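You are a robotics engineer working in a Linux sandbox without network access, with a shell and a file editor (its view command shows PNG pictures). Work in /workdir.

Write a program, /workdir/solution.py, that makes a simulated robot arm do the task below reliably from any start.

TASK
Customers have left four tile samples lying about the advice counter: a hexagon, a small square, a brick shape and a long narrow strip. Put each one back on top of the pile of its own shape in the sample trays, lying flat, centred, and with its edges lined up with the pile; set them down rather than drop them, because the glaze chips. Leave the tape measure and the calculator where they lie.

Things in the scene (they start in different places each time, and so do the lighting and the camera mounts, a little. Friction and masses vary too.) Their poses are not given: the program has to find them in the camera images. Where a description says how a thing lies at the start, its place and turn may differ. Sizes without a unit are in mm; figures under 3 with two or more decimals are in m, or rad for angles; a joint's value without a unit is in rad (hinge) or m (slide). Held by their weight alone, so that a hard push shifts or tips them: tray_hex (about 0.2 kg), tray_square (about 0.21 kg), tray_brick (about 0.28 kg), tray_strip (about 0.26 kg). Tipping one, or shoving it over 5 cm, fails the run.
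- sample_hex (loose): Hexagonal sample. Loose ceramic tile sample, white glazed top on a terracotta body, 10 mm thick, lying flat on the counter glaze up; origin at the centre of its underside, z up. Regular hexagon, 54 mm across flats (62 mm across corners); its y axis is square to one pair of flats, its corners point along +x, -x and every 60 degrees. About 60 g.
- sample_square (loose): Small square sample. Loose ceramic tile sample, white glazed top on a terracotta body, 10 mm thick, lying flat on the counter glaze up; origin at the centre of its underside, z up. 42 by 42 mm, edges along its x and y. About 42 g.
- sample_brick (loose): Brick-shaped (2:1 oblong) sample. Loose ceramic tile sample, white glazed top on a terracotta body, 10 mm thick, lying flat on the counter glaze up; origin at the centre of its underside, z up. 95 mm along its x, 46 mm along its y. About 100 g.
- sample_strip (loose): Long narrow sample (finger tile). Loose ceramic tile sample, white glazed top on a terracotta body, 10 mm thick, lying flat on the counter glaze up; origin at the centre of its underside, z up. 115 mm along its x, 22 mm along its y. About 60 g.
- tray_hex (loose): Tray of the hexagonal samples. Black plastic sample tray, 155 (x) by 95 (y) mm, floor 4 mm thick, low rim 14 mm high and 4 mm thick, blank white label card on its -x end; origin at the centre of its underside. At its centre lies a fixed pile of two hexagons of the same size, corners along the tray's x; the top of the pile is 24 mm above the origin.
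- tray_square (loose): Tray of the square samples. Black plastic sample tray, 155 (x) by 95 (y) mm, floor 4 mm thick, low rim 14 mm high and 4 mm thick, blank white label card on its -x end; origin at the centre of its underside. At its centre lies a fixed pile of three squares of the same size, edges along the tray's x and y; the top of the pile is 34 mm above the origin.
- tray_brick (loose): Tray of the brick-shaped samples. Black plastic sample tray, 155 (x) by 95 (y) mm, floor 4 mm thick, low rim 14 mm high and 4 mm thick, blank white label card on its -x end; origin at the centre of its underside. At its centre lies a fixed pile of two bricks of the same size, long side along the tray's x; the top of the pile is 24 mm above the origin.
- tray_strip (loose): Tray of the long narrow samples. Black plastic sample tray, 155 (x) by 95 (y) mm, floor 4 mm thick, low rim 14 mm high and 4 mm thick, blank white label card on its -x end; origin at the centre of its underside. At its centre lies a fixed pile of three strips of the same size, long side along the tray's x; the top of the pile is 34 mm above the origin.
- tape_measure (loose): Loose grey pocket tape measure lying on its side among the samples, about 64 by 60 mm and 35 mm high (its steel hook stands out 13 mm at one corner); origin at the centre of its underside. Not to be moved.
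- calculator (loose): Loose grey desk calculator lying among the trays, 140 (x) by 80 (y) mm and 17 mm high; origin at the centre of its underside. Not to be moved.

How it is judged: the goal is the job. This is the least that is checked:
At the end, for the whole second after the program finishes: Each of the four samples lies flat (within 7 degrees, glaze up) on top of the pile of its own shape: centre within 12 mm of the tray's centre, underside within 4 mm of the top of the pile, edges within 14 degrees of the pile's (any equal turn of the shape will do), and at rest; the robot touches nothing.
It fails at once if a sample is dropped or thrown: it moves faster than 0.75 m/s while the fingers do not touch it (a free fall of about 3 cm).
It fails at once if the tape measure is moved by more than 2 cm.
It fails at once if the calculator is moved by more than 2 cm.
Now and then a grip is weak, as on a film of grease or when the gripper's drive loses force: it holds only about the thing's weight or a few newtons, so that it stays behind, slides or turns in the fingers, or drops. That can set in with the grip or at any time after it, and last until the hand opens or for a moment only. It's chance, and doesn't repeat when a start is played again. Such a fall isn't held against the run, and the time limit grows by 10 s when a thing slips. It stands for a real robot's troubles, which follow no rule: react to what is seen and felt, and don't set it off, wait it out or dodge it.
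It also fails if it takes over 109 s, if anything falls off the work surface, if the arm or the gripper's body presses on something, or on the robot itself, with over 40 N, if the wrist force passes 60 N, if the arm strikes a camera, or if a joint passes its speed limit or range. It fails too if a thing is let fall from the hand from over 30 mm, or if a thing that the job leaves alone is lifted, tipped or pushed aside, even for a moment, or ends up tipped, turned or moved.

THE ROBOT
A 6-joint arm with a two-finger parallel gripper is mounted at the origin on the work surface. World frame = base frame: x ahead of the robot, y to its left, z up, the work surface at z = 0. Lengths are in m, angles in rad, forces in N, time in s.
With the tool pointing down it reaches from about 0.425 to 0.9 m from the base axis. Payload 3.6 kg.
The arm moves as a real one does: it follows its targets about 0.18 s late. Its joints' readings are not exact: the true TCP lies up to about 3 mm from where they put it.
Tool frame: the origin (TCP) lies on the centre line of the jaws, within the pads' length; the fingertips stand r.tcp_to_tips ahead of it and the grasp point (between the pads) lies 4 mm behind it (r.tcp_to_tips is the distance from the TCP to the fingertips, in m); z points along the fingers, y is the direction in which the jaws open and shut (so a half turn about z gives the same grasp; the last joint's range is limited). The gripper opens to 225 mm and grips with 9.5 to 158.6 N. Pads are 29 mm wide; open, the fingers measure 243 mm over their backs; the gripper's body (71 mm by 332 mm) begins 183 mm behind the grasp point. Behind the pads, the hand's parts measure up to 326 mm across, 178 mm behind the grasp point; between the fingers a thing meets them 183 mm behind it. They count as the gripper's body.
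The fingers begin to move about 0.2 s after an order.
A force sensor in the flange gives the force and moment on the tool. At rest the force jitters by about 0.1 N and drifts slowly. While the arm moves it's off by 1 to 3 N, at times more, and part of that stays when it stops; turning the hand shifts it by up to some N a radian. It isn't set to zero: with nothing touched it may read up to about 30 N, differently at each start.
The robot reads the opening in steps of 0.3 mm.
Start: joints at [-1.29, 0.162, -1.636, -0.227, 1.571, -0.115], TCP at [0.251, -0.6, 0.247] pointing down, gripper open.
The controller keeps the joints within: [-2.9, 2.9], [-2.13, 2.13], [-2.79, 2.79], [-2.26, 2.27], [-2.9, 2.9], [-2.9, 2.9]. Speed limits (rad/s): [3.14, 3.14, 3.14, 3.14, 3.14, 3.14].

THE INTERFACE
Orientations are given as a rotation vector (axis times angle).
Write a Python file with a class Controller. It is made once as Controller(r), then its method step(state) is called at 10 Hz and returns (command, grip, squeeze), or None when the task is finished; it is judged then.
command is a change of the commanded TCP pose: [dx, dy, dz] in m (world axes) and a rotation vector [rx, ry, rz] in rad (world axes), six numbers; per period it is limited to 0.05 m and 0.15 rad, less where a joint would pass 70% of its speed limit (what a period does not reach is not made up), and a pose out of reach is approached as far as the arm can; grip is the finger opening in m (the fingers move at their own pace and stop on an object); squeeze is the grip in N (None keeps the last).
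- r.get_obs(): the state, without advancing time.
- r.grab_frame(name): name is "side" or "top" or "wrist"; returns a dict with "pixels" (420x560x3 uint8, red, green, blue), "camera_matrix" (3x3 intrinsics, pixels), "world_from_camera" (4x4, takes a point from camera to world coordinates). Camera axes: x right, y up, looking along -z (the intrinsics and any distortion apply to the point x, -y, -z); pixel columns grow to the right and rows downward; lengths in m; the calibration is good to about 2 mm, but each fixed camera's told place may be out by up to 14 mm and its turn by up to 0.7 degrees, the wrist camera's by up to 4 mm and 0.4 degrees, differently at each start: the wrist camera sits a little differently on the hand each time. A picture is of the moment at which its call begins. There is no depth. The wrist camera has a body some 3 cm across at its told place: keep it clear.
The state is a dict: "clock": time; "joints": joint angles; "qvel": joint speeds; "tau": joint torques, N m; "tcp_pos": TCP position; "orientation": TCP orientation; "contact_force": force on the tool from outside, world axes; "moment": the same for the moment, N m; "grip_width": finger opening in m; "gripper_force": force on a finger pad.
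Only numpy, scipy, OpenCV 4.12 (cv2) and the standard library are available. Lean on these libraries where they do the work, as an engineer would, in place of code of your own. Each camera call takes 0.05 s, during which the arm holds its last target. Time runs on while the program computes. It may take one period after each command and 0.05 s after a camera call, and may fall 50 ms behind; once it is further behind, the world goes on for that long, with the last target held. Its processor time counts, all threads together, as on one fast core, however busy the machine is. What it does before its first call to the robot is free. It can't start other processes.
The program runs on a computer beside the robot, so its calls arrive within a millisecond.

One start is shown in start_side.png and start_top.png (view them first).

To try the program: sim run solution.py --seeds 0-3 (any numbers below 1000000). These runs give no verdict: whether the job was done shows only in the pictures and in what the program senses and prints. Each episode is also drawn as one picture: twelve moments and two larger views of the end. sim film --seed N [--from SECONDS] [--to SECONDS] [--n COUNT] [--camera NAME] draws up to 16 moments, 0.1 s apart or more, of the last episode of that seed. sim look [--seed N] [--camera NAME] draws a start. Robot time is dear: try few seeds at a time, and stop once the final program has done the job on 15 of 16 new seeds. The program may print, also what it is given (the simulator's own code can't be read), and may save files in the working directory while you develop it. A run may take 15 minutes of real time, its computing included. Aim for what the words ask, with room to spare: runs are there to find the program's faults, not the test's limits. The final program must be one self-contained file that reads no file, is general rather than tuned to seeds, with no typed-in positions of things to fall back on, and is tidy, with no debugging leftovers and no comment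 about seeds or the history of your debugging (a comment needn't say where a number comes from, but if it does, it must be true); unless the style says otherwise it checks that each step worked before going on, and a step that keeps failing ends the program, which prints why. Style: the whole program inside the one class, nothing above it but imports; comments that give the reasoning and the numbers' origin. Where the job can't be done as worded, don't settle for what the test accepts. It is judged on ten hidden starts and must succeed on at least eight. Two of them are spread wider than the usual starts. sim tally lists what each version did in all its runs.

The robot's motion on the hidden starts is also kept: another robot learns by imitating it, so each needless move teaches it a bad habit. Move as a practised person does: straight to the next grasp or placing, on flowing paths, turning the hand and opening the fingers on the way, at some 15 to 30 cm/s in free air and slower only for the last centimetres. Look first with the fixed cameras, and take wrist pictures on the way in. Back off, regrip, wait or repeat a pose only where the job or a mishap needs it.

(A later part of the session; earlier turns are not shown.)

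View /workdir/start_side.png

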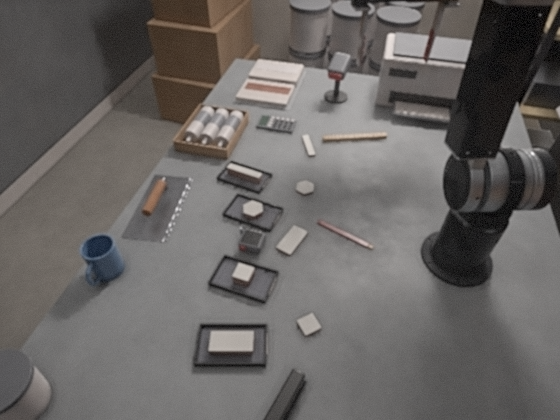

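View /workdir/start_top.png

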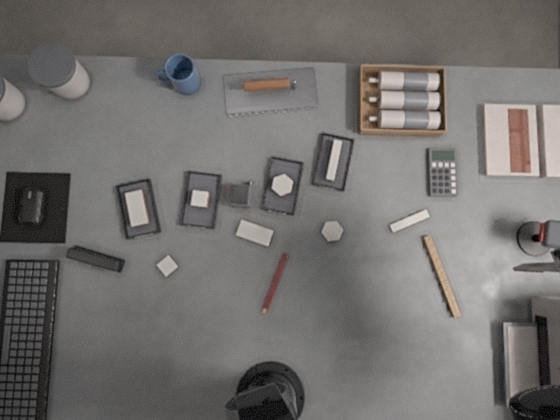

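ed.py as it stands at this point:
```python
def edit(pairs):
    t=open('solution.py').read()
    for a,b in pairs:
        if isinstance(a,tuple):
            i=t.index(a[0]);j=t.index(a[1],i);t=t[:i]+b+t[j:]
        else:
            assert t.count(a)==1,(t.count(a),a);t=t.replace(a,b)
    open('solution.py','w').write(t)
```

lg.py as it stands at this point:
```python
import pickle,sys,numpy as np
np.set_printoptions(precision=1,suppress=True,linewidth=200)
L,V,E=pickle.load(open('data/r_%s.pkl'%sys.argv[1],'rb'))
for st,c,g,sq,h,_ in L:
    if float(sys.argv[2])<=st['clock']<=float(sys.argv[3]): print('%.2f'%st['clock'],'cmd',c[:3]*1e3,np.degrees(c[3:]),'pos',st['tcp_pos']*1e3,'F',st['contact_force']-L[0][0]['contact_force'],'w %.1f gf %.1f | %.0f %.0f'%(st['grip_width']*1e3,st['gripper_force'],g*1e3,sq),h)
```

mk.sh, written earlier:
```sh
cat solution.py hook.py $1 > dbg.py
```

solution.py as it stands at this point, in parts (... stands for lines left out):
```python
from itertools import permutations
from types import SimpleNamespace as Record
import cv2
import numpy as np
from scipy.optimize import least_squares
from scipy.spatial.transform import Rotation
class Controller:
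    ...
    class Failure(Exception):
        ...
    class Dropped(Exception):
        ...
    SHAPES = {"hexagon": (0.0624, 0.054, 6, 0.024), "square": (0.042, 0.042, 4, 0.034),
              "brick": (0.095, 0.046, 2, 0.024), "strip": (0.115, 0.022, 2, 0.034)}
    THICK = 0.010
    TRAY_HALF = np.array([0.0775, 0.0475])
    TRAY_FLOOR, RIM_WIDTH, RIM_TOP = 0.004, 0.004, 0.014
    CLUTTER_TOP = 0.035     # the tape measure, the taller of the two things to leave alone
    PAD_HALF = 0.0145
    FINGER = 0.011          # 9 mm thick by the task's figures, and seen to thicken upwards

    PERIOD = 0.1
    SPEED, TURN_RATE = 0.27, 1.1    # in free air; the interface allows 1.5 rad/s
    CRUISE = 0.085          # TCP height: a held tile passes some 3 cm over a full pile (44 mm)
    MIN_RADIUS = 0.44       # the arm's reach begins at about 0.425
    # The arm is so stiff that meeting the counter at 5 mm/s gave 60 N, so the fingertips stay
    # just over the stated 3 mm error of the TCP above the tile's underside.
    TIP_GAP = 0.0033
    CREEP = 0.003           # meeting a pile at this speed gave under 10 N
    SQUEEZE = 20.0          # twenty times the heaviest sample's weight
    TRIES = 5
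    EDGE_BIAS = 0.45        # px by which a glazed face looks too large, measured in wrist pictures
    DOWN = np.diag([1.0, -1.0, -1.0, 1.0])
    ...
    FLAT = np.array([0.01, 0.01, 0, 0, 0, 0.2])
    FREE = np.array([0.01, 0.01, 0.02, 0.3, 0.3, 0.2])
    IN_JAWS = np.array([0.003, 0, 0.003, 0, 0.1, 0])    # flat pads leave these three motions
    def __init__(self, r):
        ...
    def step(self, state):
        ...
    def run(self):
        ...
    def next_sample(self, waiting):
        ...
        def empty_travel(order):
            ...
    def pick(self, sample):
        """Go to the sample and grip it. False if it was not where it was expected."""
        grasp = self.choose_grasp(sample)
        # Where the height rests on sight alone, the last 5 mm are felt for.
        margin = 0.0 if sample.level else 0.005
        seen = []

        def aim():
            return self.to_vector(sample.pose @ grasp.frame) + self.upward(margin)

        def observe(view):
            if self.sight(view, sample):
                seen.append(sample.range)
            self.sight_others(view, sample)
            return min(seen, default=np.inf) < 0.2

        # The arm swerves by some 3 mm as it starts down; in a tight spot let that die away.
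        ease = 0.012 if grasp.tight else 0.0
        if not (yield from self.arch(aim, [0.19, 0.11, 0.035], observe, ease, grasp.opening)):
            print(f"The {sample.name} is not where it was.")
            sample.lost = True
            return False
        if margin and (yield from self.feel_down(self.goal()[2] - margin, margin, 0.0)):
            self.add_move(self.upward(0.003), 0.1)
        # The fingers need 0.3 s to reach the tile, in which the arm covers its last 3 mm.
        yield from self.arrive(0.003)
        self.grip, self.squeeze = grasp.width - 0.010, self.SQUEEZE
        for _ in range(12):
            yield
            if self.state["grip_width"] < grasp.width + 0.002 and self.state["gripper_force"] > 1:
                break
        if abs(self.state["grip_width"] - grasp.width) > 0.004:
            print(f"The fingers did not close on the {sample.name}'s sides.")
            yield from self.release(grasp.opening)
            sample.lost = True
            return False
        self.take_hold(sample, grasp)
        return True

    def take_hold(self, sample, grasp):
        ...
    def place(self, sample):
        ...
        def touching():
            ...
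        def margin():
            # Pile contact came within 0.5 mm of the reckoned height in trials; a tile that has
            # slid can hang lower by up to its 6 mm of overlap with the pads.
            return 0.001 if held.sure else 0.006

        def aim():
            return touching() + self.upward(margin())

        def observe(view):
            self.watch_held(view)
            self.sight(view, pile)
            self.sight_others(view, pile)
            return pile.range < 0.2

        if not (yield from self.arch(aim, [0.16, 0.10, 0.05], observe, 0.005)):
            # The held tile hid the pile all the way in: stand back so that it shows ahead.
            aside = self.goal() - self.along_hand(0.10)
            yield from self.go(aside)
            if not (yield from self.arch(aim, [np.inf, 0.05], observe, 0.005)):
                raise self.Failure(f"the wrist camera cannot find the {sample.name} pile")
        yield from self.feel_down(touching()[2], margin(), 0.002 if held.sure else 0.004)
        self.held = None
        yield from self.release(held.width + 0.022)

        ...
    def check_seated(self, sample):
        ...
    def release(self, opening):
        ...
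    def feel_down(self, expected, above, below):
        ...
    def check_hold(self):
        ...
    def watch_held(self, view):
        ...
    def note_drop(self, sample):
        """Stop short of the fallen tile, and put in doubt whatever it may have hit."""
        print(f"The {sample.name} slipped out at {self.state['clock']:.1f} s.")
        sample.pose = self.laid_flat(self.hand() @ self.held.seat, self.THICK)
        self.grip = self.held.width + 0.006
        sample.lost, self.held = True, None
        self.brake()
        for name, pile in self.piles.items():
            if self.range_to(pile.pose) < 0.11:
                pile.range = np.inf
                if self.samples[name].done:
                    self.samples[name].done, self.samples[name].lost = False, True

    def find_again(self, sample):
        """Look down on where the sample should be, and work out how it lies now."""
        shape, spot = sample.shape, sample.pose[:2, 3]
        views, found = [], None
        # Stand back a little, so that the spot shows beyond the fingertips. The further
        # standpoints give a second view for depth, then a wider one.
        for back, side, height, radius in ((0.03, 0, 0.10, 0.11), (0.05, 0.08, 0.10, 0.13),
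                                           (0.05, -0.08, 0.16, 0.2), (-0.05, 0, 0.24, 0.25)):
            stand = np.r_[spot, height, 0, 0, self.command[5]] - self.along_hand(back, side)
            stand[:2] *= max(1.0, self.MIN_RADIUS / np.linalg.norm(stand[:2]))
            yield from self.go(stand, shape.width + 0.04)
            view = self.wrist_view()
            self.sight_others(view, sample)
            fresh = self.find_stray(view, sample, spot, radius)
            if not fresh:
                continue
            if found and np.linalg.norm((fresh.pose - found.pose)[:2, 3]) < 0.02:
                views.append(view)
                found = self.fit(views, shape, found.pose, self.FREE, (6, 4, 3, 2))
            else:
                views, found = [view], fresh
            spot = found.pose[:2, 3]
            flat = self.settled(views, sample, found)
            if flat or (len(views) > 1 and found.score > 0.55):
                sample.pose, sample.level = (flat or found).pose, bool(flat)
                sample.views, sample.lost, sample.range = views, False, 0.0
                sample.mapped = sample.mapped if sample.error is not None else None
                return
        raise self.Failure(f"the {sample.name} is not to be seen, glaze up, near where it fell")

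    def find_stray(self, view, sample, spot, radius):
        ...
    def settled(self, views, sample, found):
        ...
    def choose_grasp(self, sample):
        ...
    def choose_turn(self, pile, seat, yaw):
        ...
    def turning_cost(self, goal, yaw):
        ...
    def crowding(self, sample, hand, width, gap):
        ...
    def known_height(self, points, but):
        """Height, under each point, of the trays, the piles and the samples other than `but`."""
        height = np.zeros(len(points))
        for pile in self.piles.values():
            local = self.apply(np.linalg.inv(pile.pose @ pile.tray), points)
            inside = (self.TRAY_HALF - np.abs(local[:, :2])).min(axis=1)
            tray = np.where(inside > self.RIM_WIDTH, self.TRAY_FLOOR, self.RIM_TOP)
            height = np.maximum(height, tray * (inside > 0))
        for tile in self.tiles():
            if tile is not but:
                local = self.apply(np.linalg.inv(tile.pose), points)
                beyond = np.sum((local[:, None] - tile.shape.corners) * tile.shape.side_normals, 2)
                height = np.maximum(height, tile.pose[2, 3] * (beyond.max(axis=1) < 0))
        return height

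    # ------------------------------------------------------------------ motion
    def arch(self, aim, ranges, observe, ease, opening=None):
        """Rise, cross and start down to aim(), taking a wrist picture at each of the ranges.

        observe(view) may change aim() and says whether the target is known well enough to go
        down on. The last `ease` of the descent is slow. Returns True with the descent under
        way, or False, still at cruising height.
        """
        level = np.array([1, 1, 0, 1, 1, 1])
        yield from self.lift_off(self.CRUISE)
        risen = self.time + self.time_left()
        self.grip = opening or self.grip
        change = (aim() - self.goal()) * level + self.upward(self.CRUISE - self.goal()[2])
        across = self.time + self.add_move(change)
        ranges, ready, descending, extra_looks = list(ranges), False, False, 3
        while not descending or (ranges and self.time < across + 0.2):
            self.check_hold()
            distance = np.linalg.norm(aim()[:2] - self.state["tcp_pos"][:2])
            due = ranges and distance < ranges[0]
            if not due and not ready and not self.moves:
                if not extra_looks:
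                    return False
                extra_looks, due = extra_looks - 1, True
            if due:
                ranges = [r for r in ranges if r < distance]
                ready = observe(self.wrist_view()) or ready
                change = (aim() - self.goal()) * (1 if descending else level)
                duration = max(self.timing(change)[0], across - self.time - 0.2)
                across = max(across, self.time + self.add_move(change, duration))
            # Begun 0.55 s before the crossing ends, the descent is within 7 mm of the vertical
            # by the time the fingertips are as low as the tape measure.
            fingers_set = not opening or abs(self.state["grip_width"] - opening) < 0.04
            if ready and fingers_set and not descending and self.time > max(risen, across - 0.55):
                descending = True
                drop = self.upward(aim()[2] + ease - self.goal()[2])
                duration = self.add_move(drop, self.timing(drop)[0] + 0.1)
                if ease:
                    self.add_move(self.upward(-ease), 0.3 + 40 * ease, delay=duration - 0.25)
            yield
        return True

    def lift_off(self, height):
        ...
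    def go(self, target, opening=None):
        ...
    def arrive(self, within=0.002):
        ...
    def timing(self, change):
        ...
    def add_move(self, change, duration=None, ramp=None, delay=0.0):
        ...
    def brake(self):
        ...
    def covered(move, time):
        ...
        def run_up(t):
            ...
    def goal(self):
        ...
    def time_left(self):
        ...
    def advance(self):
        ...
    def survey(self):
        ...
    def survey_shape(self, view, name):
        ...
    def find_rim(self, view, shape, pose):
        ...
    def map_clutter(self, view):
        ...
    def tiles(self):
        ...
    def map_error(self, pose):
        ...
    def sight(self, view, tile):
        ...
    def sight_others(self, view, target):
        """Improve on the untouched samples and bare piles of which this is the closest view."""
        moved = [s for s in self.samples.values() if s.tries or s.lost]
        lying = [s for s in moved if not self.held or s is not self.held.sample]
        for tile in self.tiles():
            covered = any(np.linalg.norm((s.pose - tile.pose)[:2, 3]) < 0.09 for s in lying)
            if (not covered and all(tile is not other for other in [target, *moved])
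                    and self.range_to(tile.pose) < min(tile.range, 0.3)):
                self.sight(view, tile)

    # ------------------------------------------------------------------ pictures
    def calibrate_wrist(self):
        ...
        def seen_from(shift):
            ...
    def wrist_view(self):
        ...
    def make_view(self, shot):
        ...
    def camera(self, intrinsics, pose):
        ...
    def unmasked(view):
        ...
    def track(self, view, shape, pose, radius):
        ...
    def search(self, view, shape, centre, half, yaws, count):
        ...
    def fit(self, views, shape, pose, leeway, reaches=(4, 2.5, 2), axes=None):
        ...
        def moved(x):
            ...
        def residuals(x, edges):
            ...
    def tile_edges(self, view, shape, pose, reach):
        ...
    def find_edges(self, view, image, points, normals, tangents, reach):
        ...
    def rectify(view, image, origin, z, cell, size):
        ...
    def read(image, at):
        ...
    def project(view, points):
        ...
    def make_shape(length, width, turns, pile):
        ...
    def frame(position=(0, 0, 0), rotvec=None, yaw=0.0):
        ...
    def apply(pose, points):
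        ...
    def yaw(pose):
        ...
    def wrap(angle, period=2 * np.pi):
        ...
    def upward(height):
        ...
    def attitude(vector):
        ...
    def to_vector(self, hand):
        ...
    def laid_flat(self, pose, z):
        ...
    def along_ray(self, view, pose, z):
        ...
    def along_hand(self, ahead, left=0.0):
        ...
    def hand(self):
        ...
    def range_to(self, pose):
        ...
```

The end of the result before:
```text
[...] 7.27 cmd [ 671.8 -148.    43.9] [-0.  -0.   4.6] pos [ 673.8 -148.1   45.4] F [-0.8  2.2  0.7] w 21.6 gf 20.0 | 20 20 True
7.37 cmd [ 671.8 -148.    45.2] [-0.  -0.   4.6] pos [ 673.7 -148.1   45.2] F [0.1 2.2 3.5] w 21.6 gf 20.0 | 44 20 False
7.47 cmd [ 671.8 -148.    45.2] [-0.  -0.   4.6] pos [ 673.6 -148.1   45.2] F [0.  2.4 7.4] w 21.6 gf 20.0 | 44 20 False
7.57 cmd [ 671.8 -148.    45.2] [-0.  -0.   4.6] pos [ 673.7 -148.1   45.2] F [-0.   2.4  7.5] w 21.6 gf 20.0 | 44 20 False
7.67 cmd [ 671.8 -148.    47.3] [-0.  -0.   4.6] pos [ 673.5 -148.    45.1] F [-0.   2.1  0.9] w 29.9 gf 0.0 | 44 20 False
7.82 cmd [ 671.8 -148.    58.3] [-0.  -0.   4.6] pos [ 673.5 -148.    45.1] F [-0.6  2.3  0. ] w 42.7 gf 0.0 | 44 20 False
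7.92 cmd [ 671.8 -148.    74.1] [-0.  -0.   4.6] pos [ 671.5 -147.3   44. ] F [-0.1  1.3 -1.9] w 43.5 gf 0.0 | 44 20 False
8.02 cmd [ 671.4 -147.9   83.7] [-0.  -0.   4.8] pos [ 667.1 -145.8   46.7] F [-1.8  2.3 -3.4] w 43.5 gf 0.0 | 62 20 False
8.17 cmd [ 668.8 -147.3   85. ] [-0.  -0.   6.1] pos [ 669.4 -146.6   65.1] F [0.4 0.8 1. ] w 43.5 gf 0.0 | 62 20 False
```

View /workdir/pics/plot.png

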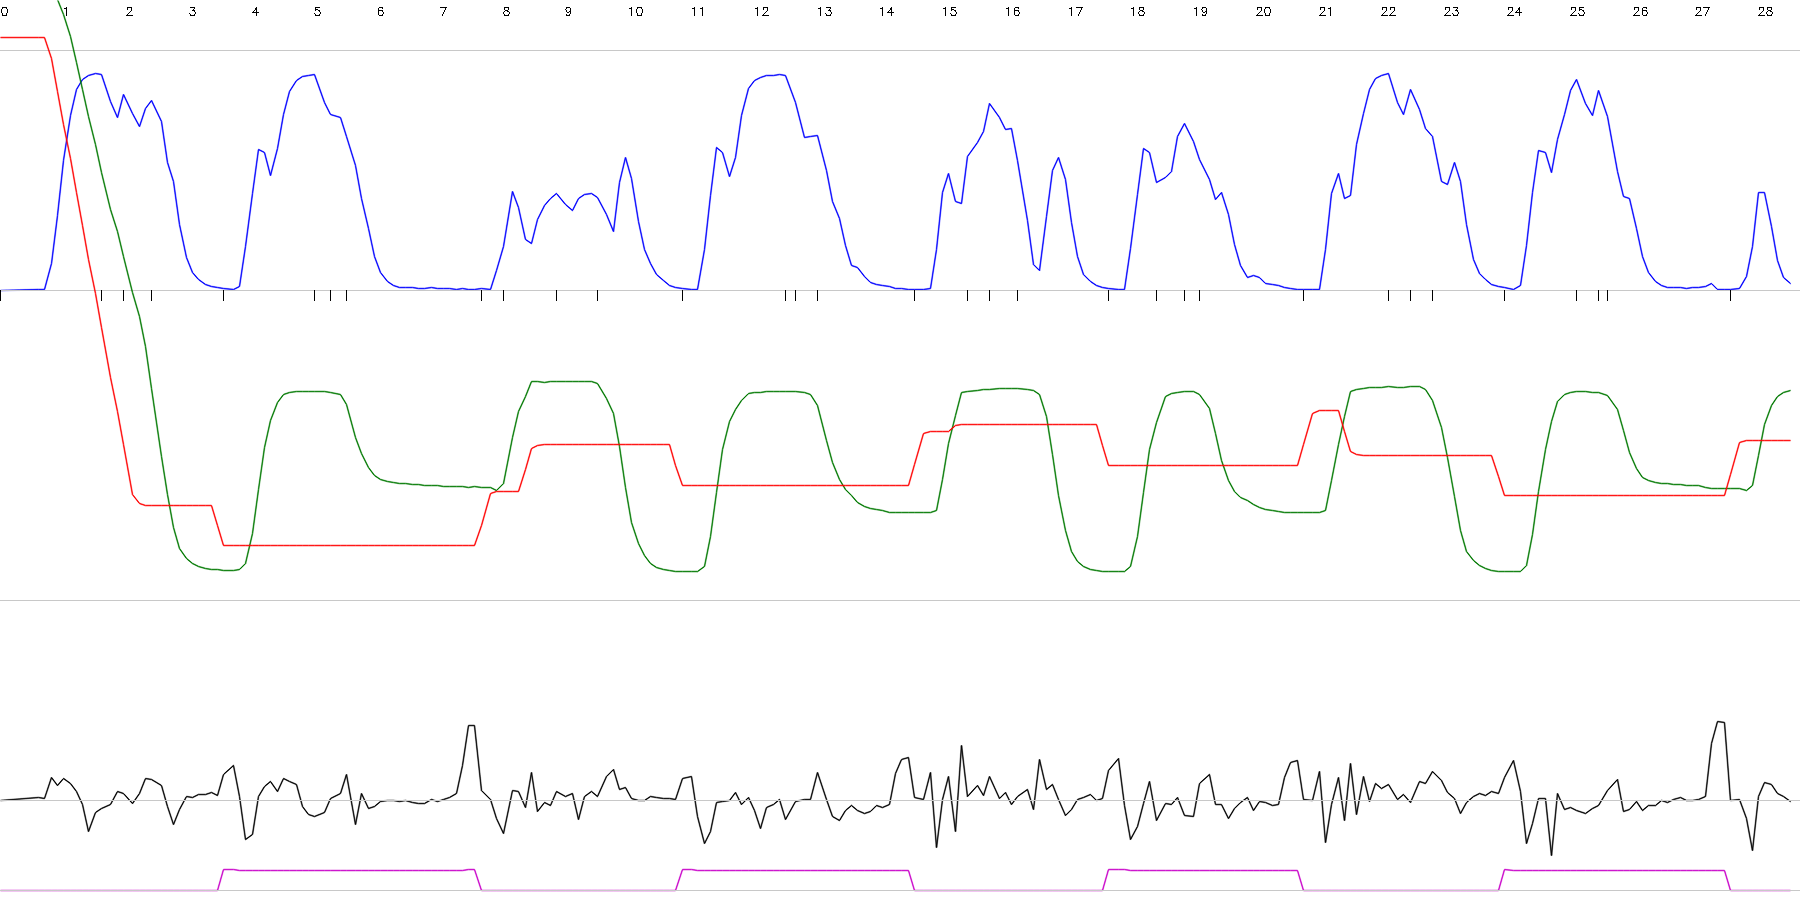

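```bash
cd /workdir; python3 - <<'E'
from ed import edit
edit([
("SPEED, TURN_RATE = 0.27, 1.1 ","SPEED, TURN_RATE = 0.27, 1.2 "),
(("""        def observe(view):
            if self.sight(view, sample):""","""            print(f"The {sample.name} is not where"""),'''        def observe(view):
            seen.append(self.sight(view, sample))
            self.sight_others(view, sample)
            return sample.range < 0.25

        # The arm swerves by some 3 mm as it starts down; in a tight spot let that die away.
        ease = 0.012 if grasp.tight else 0.0
        going_down = yield from self.arch(aim, [0.19, 0.11, 0.035], observe, ease, grasp.opening)
        if not going_down or not any(seen):
            self.brake()
'''),
(("""            # Begun 0.55 s before""","""                descending = True"""),'''            # Begun 0.55 s before the crossing ends, the descent is within 7 mm of the vertical
            # by the time the fingertips are as low as the tape measure. The shorter one to a
            # pile begins later: the elbow sticks if it has to reverse in the slow last part.
            begin = max(risen, across - (0.33 if self.held else 0.55))
            fingers_set = not opening or abs(self.state["grip_width"] - opening) < 0.04
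            if ready and fingers_set and not descending and self.time > begin:
'''),
(("""        for name, pile in self.piles.items():
            if self.range_to""","""    def find_again"""),'''        for tile in self.tiles():
            if self.range_to(tile.pose) < 0.11:
                tile.range = np.inf
        for other in self.samples.values():
            if other.done and np.isinf(other.range):
                other.done, other.lost = False, True

'''),
])
E
cat > inj.py <<'E'

_B2=Controller
class Controller(_B2):
    def place(s,sample):
        if sample.tries>1 or getattr(s,'n',0)>=3:
            yield from super().place(sample);return
        s.n=getattr(s,'n',0)+1
        rng=np.random.default_rng(int(s.id)+s.n+SALT)
        for _ in range(3000):
            name=rng.choice([k for k in s.piles if not s.samples[k].done]+[sample.name]*2)
            p=s.piles[name]
            T=s.laid_flat(p.pose@p.tray@s.frame([rng.uniform(-.09,.09),rng.uniform(-.06,.06),0]),0)
            T=s.frame(T[:3,3],yaw=rng.uniform(-1,1)+np.arctan2(T[1,3],T[0,3]))@s.frame(yaw=-s.yaw(s.DOWN@s.held.seat)*0)
            hand=T@s.DOWN
            g=np.mgrid[-1:1:15j,-1:1:15j].reshape(2,-1).T
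            big=s.apply(hand,np.c_[g*[sample.shape.length/2+.008,sample.shape.width/2+.028],0*g[:,0]])
            h=s.known_height(big,sample).max()
            cells=np.rint((big[:,:2]-s.map_error(T)-s.clutter.origin)/s.clutter.cell).astype(int)
            if s.clutter.mask[cells[:,1],cells[:,0]].any(): continue
            hc=s.known_height(s.apply(hand,np.c_[g*.008,0*g[:,0]]),sample).max()
            if h<.025 or h-hc<.005: break
        q=s.to_vector(hand);q[2]=s.CRUISE
        yield from s.go(q)
        s.sight(s.wrist_view(),p)
        s.add_move(s.upward(h+.0113+.003-s.goal()[2]));yield from s.arrive()
        print('inject',sample.name,'at',name,'h',h,'t %.1f'%s.state['clock'])
        held=s.held;s.held=None
        yield from s.release(held.width+.018)
        yield
        s.held=held
        raise s.Dropped
    def find_again(s,sample):
        yield from super().find_again(sample)
        print(' found',sample.name,'level',sample.level,'z %.1f tilt %.1f views %d t %.1f'%(sample.pose[2,3]*1e3,np.degrees(np.arccos(min(1,sample.pose[2,2]))),len(sample.views),s.state['clock']))
    def choose_grasp(s,sample):
        g=super().choose_grasp(sample)
        if sample.tries>1:print(' grasp cost %.1f w %.0f tight %s'%(g.cost,g.width*1e3,g.tight))
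        return g
SALT=0
E
sh mk.sh inj.py; sim run dbg.py --seeds 5-7
```

```text
seed 5: ran (38.62 s, 0.67 s of it while the program computed)
  peaks (forces smoothed over 0.04 s; joint_speed as a share of its limit): {'wrist_N': 6.69, 'joint_speed': 0.39}
  printed:
    id 35317
    inject hexagon at hexagon h 0.02400000000000002 t 6.0
    The hexagon slipped out at 6.4 s.
     found hexagon level False z 14.2 tilt 13.0 views 2 t 8.2
     grasp cost 5.1 w 54 tight False
    The hexagon lies on its pile, 1.1 mm off centre and 0.2 degrees askew.
    inject strip at strip h 0.03400000000000003 t 27.1
    The strip slipped out at 27.5 s.
     found strip level False z 33.9 tilt 2.0 views 2 t 29.4
     grasp cost 1.5 w 22 tight False
    Stopped at 37.3 s: the wrist camera cannot find the strip pile
seed 6: ran (56.18 s, 0.58 s of it while the program computed)
  peaks (forces smoothed over 0.04 s; joint_speed as a share of its limit): {'wrist_N': 5.46, 'joint_speed': 0.45}
  printed:
    id 37680
    inject hexagon at brick h 0.02400000000000002 t 6.1
    The hexagon slipped out at 6.5 s.
     found hexagon level False z 22.8 tilt 16.9 views 2 t 8.1
     grasp cost 2.5 w 54 tight False
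    The hexagon lies on its pile, 0.3 mm off centre and 0.1 degrees askew.
    inject square at brick h 0.02400000000000002 t 25.6
    The square slipped out at 25.9 s.
     found square level True z 12.0 tilt 0.0 views 1 t 26.9
     grasp cost 8.1 w 42 tight False
    The square has shifted in the fingers.
    The square lies on its pile, 1.0 mm off centre and 0.0 degrees askew.
    inject strip at brick h 0.02400000000000002 t 41.5
    The strip slipped out at 41.9 s.
     found strip level True z 24.0 tilt 0.0 views 1 t 42.8
     grasp cost 3.3 w 22 tight False
    The strip lies on its pile, 0.6 mm off centre and 0.1 degrees askew.
    The brick lies on its pile, 0.3 mm off centre and 0.1 degrees askew.
    All four samples are on their piles after 54.9 s.
seed 7: ran (19.25 s, 1.0 s of it while the program computed)
  peaks (forces smoothed over 0.04 s; joint_speed as a share of its limit): {'wrist_N': 5.27, 'joint_speed': 0.3}
  printed:
    id 33385
    inject strip at strip h 0.03400000000000003 t 7.7
    The strip slipped out at 8.1 s.
     found strip level False z 43.0 tilt 3.9 views 2 t 9.9
     grasp cost 4.8 w 22 tight False
    The strip slipped out at 14.0 s.
    Stopped at 17.7 s: the strip is not to be seen, glaze up, near where it fell
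seed 5 drawn, picture: /workdir/pics/film_29_5.png
seed 6 drawn, picture: /workdir/pics/film_29_6.png
seed 7 drawn, picture: /workdir/pics/film_29_7.png
3 run
```

```bash
cd /workdir; python3 an.py 35317 27 40 | grep strip; cp pics/w.png pics/w1.png; python3 an.py 33385 7.5 20 | grep strip; cp pics/w.png pics/w2.png;  python3 lg.py 33385 9.8 14.5
```

View /workdir/pics/w1.png

View /workdir/pics/w2.png

```text
29.38 strip S True range 87 [-0.3  0.1 -0.1] -0.0
30.27 strip S True range 20 [ 0.4 -0.   0.2] 0.1
33.07 strip P False range 7 [0. 0. 0.] 0.0
33.42 strip P False range 5 [0. 0. 0.] 0.0
33.77 strip P False range 2 [0. 0. 0.] 0.0
34.12 strip P False range 1 [0. 0. 0.] 0.0
35.27 strip P False range 92 [0. 0. 0.] 0.0
35.92 strip P False range 40 [0. 0. 0.] 0.0
36.27 strip P False range 3 [0. 0. 0.] 0.0
36.62 strip P False range 1 [0. 0. 0.] 0.0
36.97 strip P False range 1 [0. 0. 0.] 0.0
9.91 strip S True range 90 [-0.4 -0.4 -0.2] -0.0
10.72 strip S True range 37 [0.5 0.5 0.2] 0.1
13.52 strip P True range 24 [0.1 0.3 0. ] 0.0
9.81 cmd [577.4 -41.3 100. ] [ 0.   0.  50.4] pos [570.3 -32.7 100. ] F [-3.6 -2.  -0.3] w 62.0 gf 0.0 | 62 20 False
9.91 cmd [576.7 -40.   99.7] [ 0.1  0.  50.4] pos [574.5 -38.3  99.9] F [-3.7 -0.7  0.3] w 62.0 gf 0.0 | 38 20 False
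10.22 cmd [572.5 -32.2  98.2] [ 0.4  0.3 50.4] pos [576.9 -41.1  99.9] F [-5.1  0.7  0.1] w 62.0 gf 0.0 | 38 20 False
10.32 cmd [563.9 -15.7  93.7] [ 1.   1.  50.3] pos [576.6 -41.   99.7] F [-5.   0.7  0.1] w 62.0 gf 0.0 | 38 20 False
10.42 cmd [553.    5.2  82.6] [ 1.8  1.7 50.3] pos [575.9 -38.8  99.1] F [-5.  -2.5  1. ] w 53.7 gf 0.0 | 38 20 False
10.52 cmd [543.6  23.3  67. ] [ 2.4  2.4 50.3] pos [570.9 -27.   95.5] F [-3.5 -2.7  2.8] w 41.6 gf 0.0 | 38 20 False
10.62 cmd [538.4  33.3  54.3] [ 2.7  2.8 50.2] pos [559.1  -8.5  86.1] F [-5.1 -1.2  1. ] w 38.5 gf 0.0 | 38 20 False
10.72 cmd [537.3  35.8  49.5] [ 2.8  3.  50.3] pos [550.   10.   76.5] F [-7.3  2.3  2.8] w 37.9 gf 0.0 | 38 20 False
10.87 cmd [537.6  36.   49.3] [ 2.7  3.1 50.3] pos [541.2  27.8  61.1] F [-5.5  1.5 -0.1] w 37.9 gf 0.0 | 38 20 False
10.97 cmd [537.7  36.1  49.2] [ 2.7  3.1 50.3] pos [538.7  32.6  54.6] F [-4.4  1.2 -1.3] w 37.9 gf 0.0 | 38 20 False
11.07 cmd [537.7  36.1  48.9] [ 2.7  3.1 50.3] pos [537.7  34.7  51.4] F [-4.5  0.8 -0.2] w 37.9 gf 0.0 | 38 20 False
11.17 cmd [537.7  36.1  48.6] [ 2.7  3.1 50.3] pos [537.4  35.5  49.9] F [-4.9  0.1  0.6] w 37.9 gf 0.0 | 38 20 False
11.27 cmd [537.7  36.1  48.3] [ 2.7  3.1 50.3] pos [537.3  35.7  49.2] F [-4.7 -0.2  0.9] w 37.9 gf 0.0 | 38 20 False
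11.37 cmd [537.7  36.1  48. ] [ 2.7  3.1 50.3] pos [537.4  35.8  48.9] F [-4.5 -0.2  0.5] w 37.9 gf 0.0 | 38 20 False
11.47 cmd [537.7  36.1  47.7] [ 2.7  3.1 50.3] pos [537.7  35.9  48.6] F [-4.3 -0.3  0.6] w 37.9 gf 0.0 | 38 20 False
11.57 cmd [537.7  36.1  47.4] [ 2.7  3.1 50.3] pos [537.9  35.9  48.5] F [-4.5 -0.5  0.4] w 37.9 gf 0.0 | 38 20 False
11.67 cmd [537.7  36.1  47.1] [ 2.7  3.1 50.3] pos [537.5  35.9  47.9] F [-4.6 -0.2  0.5] w 37.9 gf 0.0 | 38 20 False
11.77 cmd [537.7  36.1  46.8] [ 2.7  3.1 50.3] pos [537.3  35.9  47.4] F [-4.3 -0.6  0.5] w 37.9 gf 0.0 | 38 20 False
11.87 cmd [537.7  36.1  46.5] [ 2.7  3.1 50.3] pos [537.3  36.   47.1] F [-4.6 -0.1  0.7] w 37.9 gf 0.0 | 38 20 False
11.97 cmd [537.7  36.1  46.2] [ 2.7  3.1 50.3] pos [537.4  35.9  46.9] F [-4.3 -0.1  0.5] w 37.9 gf 0.0 | 38 20 False
12.07 cmd [537.7  36.1  45.9] [ 2.7  3.1 50.3] pos [537.4  35.9  46.6] F [-4.4 -0.3  0.7] w 37.9 gf 0.0 | 38 20 False
12.17 cmd [537.7  36.1  45.6] [ 2.7  3.1 50.3] pos [537.4  35.9  46.3] F [-4.2 -0.1  0.7] w 37.9 gf 0.0 | 38 20 False
12.27 cmd [537.7  36.1  45.3] [ 2.7  3.1 50.3] pos [537.4  35.9  46. ] F [-4.2 -0.1  0.6] w 37.9 gf 0.0 | 38 20 False
12.37 cmd [537.7  36.1  45. ] [ 2.7  3.1 50.3] pos [537.4  35.9  45.7] F [-4.6 -0.1  0.8] w 37.9 gf 0.0 | 38 20 False
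12.47 cmd [537.7  36.1  44.7] [ 2.7  3.1 50.3] pos [537.4  35.9  45.4] F [-4.7 -0.2  0.6] w 37.9 gf 0.0 | 38 20 False
12.57 cmd [537.7  36.1  44.4] [ 2.7  3.1 50.3] pos [537.4  35.9  45.1] F [-4.5 -0.   0.7] w 37.9 gf 0.0 | 38 20 False
12.67 cmd [537.7  36.1  44.4] [ 2.7  3.1 50.3] pos [537.4  35.9  44.8] F [-4.3  0.2  0.7] w 37.9 gf 0.0 | 38 20 False
12.77 cmd [537.7  36.1  44.4] [ 2.7  3.1 50.3] pos [537.4  35.9  44.5] F [-4.4  0.4  0.6] w 37.9 gf 0.0 | 12 20 False
12.87 cmd [537.7  36.1  44.4] [ 2.7  3.1 50.3] pos [537.4  35.9  44.3] F [-4.7  0.5  0.8] w 37.9 gf 0.0 | 12 20 False
12.97 cmd [537.7  36.1  44.4] [ 2.7  3.1 50.3] pos [537.4  35.9  44.3] F [-4.4  0.2  0.8] w 37.9 gf 0.0 | 12 20 False
13.07 cmd [537.7  36.1  44.4] [ 2.7  3.1 50.3] pos [537.4  35.9  44.3] F [-4.3  0.4  0.6] w 29.6 gf 0.0 | 12 20 False
13.17 cmd [537.4  35.9  46.3] [ 2.7  3.1 50.3] pos [537.4  35.9  44.3] F [-4.4 -0.   1.1] w 21.9 gf 19.9 | 20 20 True
13.32 cmd [537.4  35.9  57.3] [ 2.7  3.1 50.3] pos [537.4  35.9  44.2] F [-3.9 -0.8  1.8] w 21.9 gf 15.2 | 20 20 True
13.42 cmd [537.4  35.9  73.3] [ 2.7  3.1 50.3] pos [537.2  36.   44.2] F [-1.1 -0.4  1.2] w 21.9 gf 9.0 | 20 40 True
13.52 cmd [537.4  36.   83.4] [ 2.7  3.1 50.1] pos [532.6  36.4  46.7] F [-6.4 -0.2 -4.4] w 21.6 gf 40.0 | 20 40 True
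13.67 cmd [537.2  36.6  85. ] [ 2.7  3.1 48.7] pos [533.5  36.3  62.3] F [-4.6 -1.  -0.8] w 21.9 gf 11.9 | 20 40 True
13.77 cmd [536.7  37.9  85. ] [ 2.5  2.9 45.2] pos [533.6  36.6  71. ] F [-4.4 -0.7 -0.2] w 21.3 gf 31.1 | 20 40 True
13.87 cmd [536.1  40.   85. ] [ 2.3  2.7 39.8] pos [534.7  37.1  77.9] F [-4.7 -0.2 -0.6] w 21.3 gf 34.7 | 20 40 True
13.97 cmd [535.5  41.8  85. ] [ 2.1  2.5 35.4] pos [535.4  38.4  81.3] F [-4.2  0.  -1.4] w 21.1 gf 34.8 | 28 40 False
14.07 cmd [532.9  40.6  87.9] [ 1.7  2.  34.6] pos [536.   40.7  83.3] F [-5.  -0.3 -0.4] w 21.1 gf 34.8 | 62 40 False
14.17 cmd [524.9  35.3  97.1] [ 0.5  0.6 35.2] pos [536.3  42.9  84.9] F [-3.6  0.5  0.1] w 21.1 gf 34.8 | 62 40 False
14.27 cmd [521.8  33.2 100. ] [ 0.   0.  35.4] pos [534.6  42.8  87.1] F [-2.9  0.9 -1.1] w 26.6 gf 0.0 | 62 40 False
14.37 cmd [521.8  33.2 100. ] [-0.   0.  35.4] pos [530.1  39.5  92.5] F [-3.7  1.2 -0.3] w 36.0 gf 0.0 | 62 40 False
14.47 cmd [521.9  31.7 100. ] [-0.   0.  35.4] pos [525.7  36.3  97.2] F [-5.6  0.3  0.6] w 49.0 gf 0.0 | 62 40 False
```

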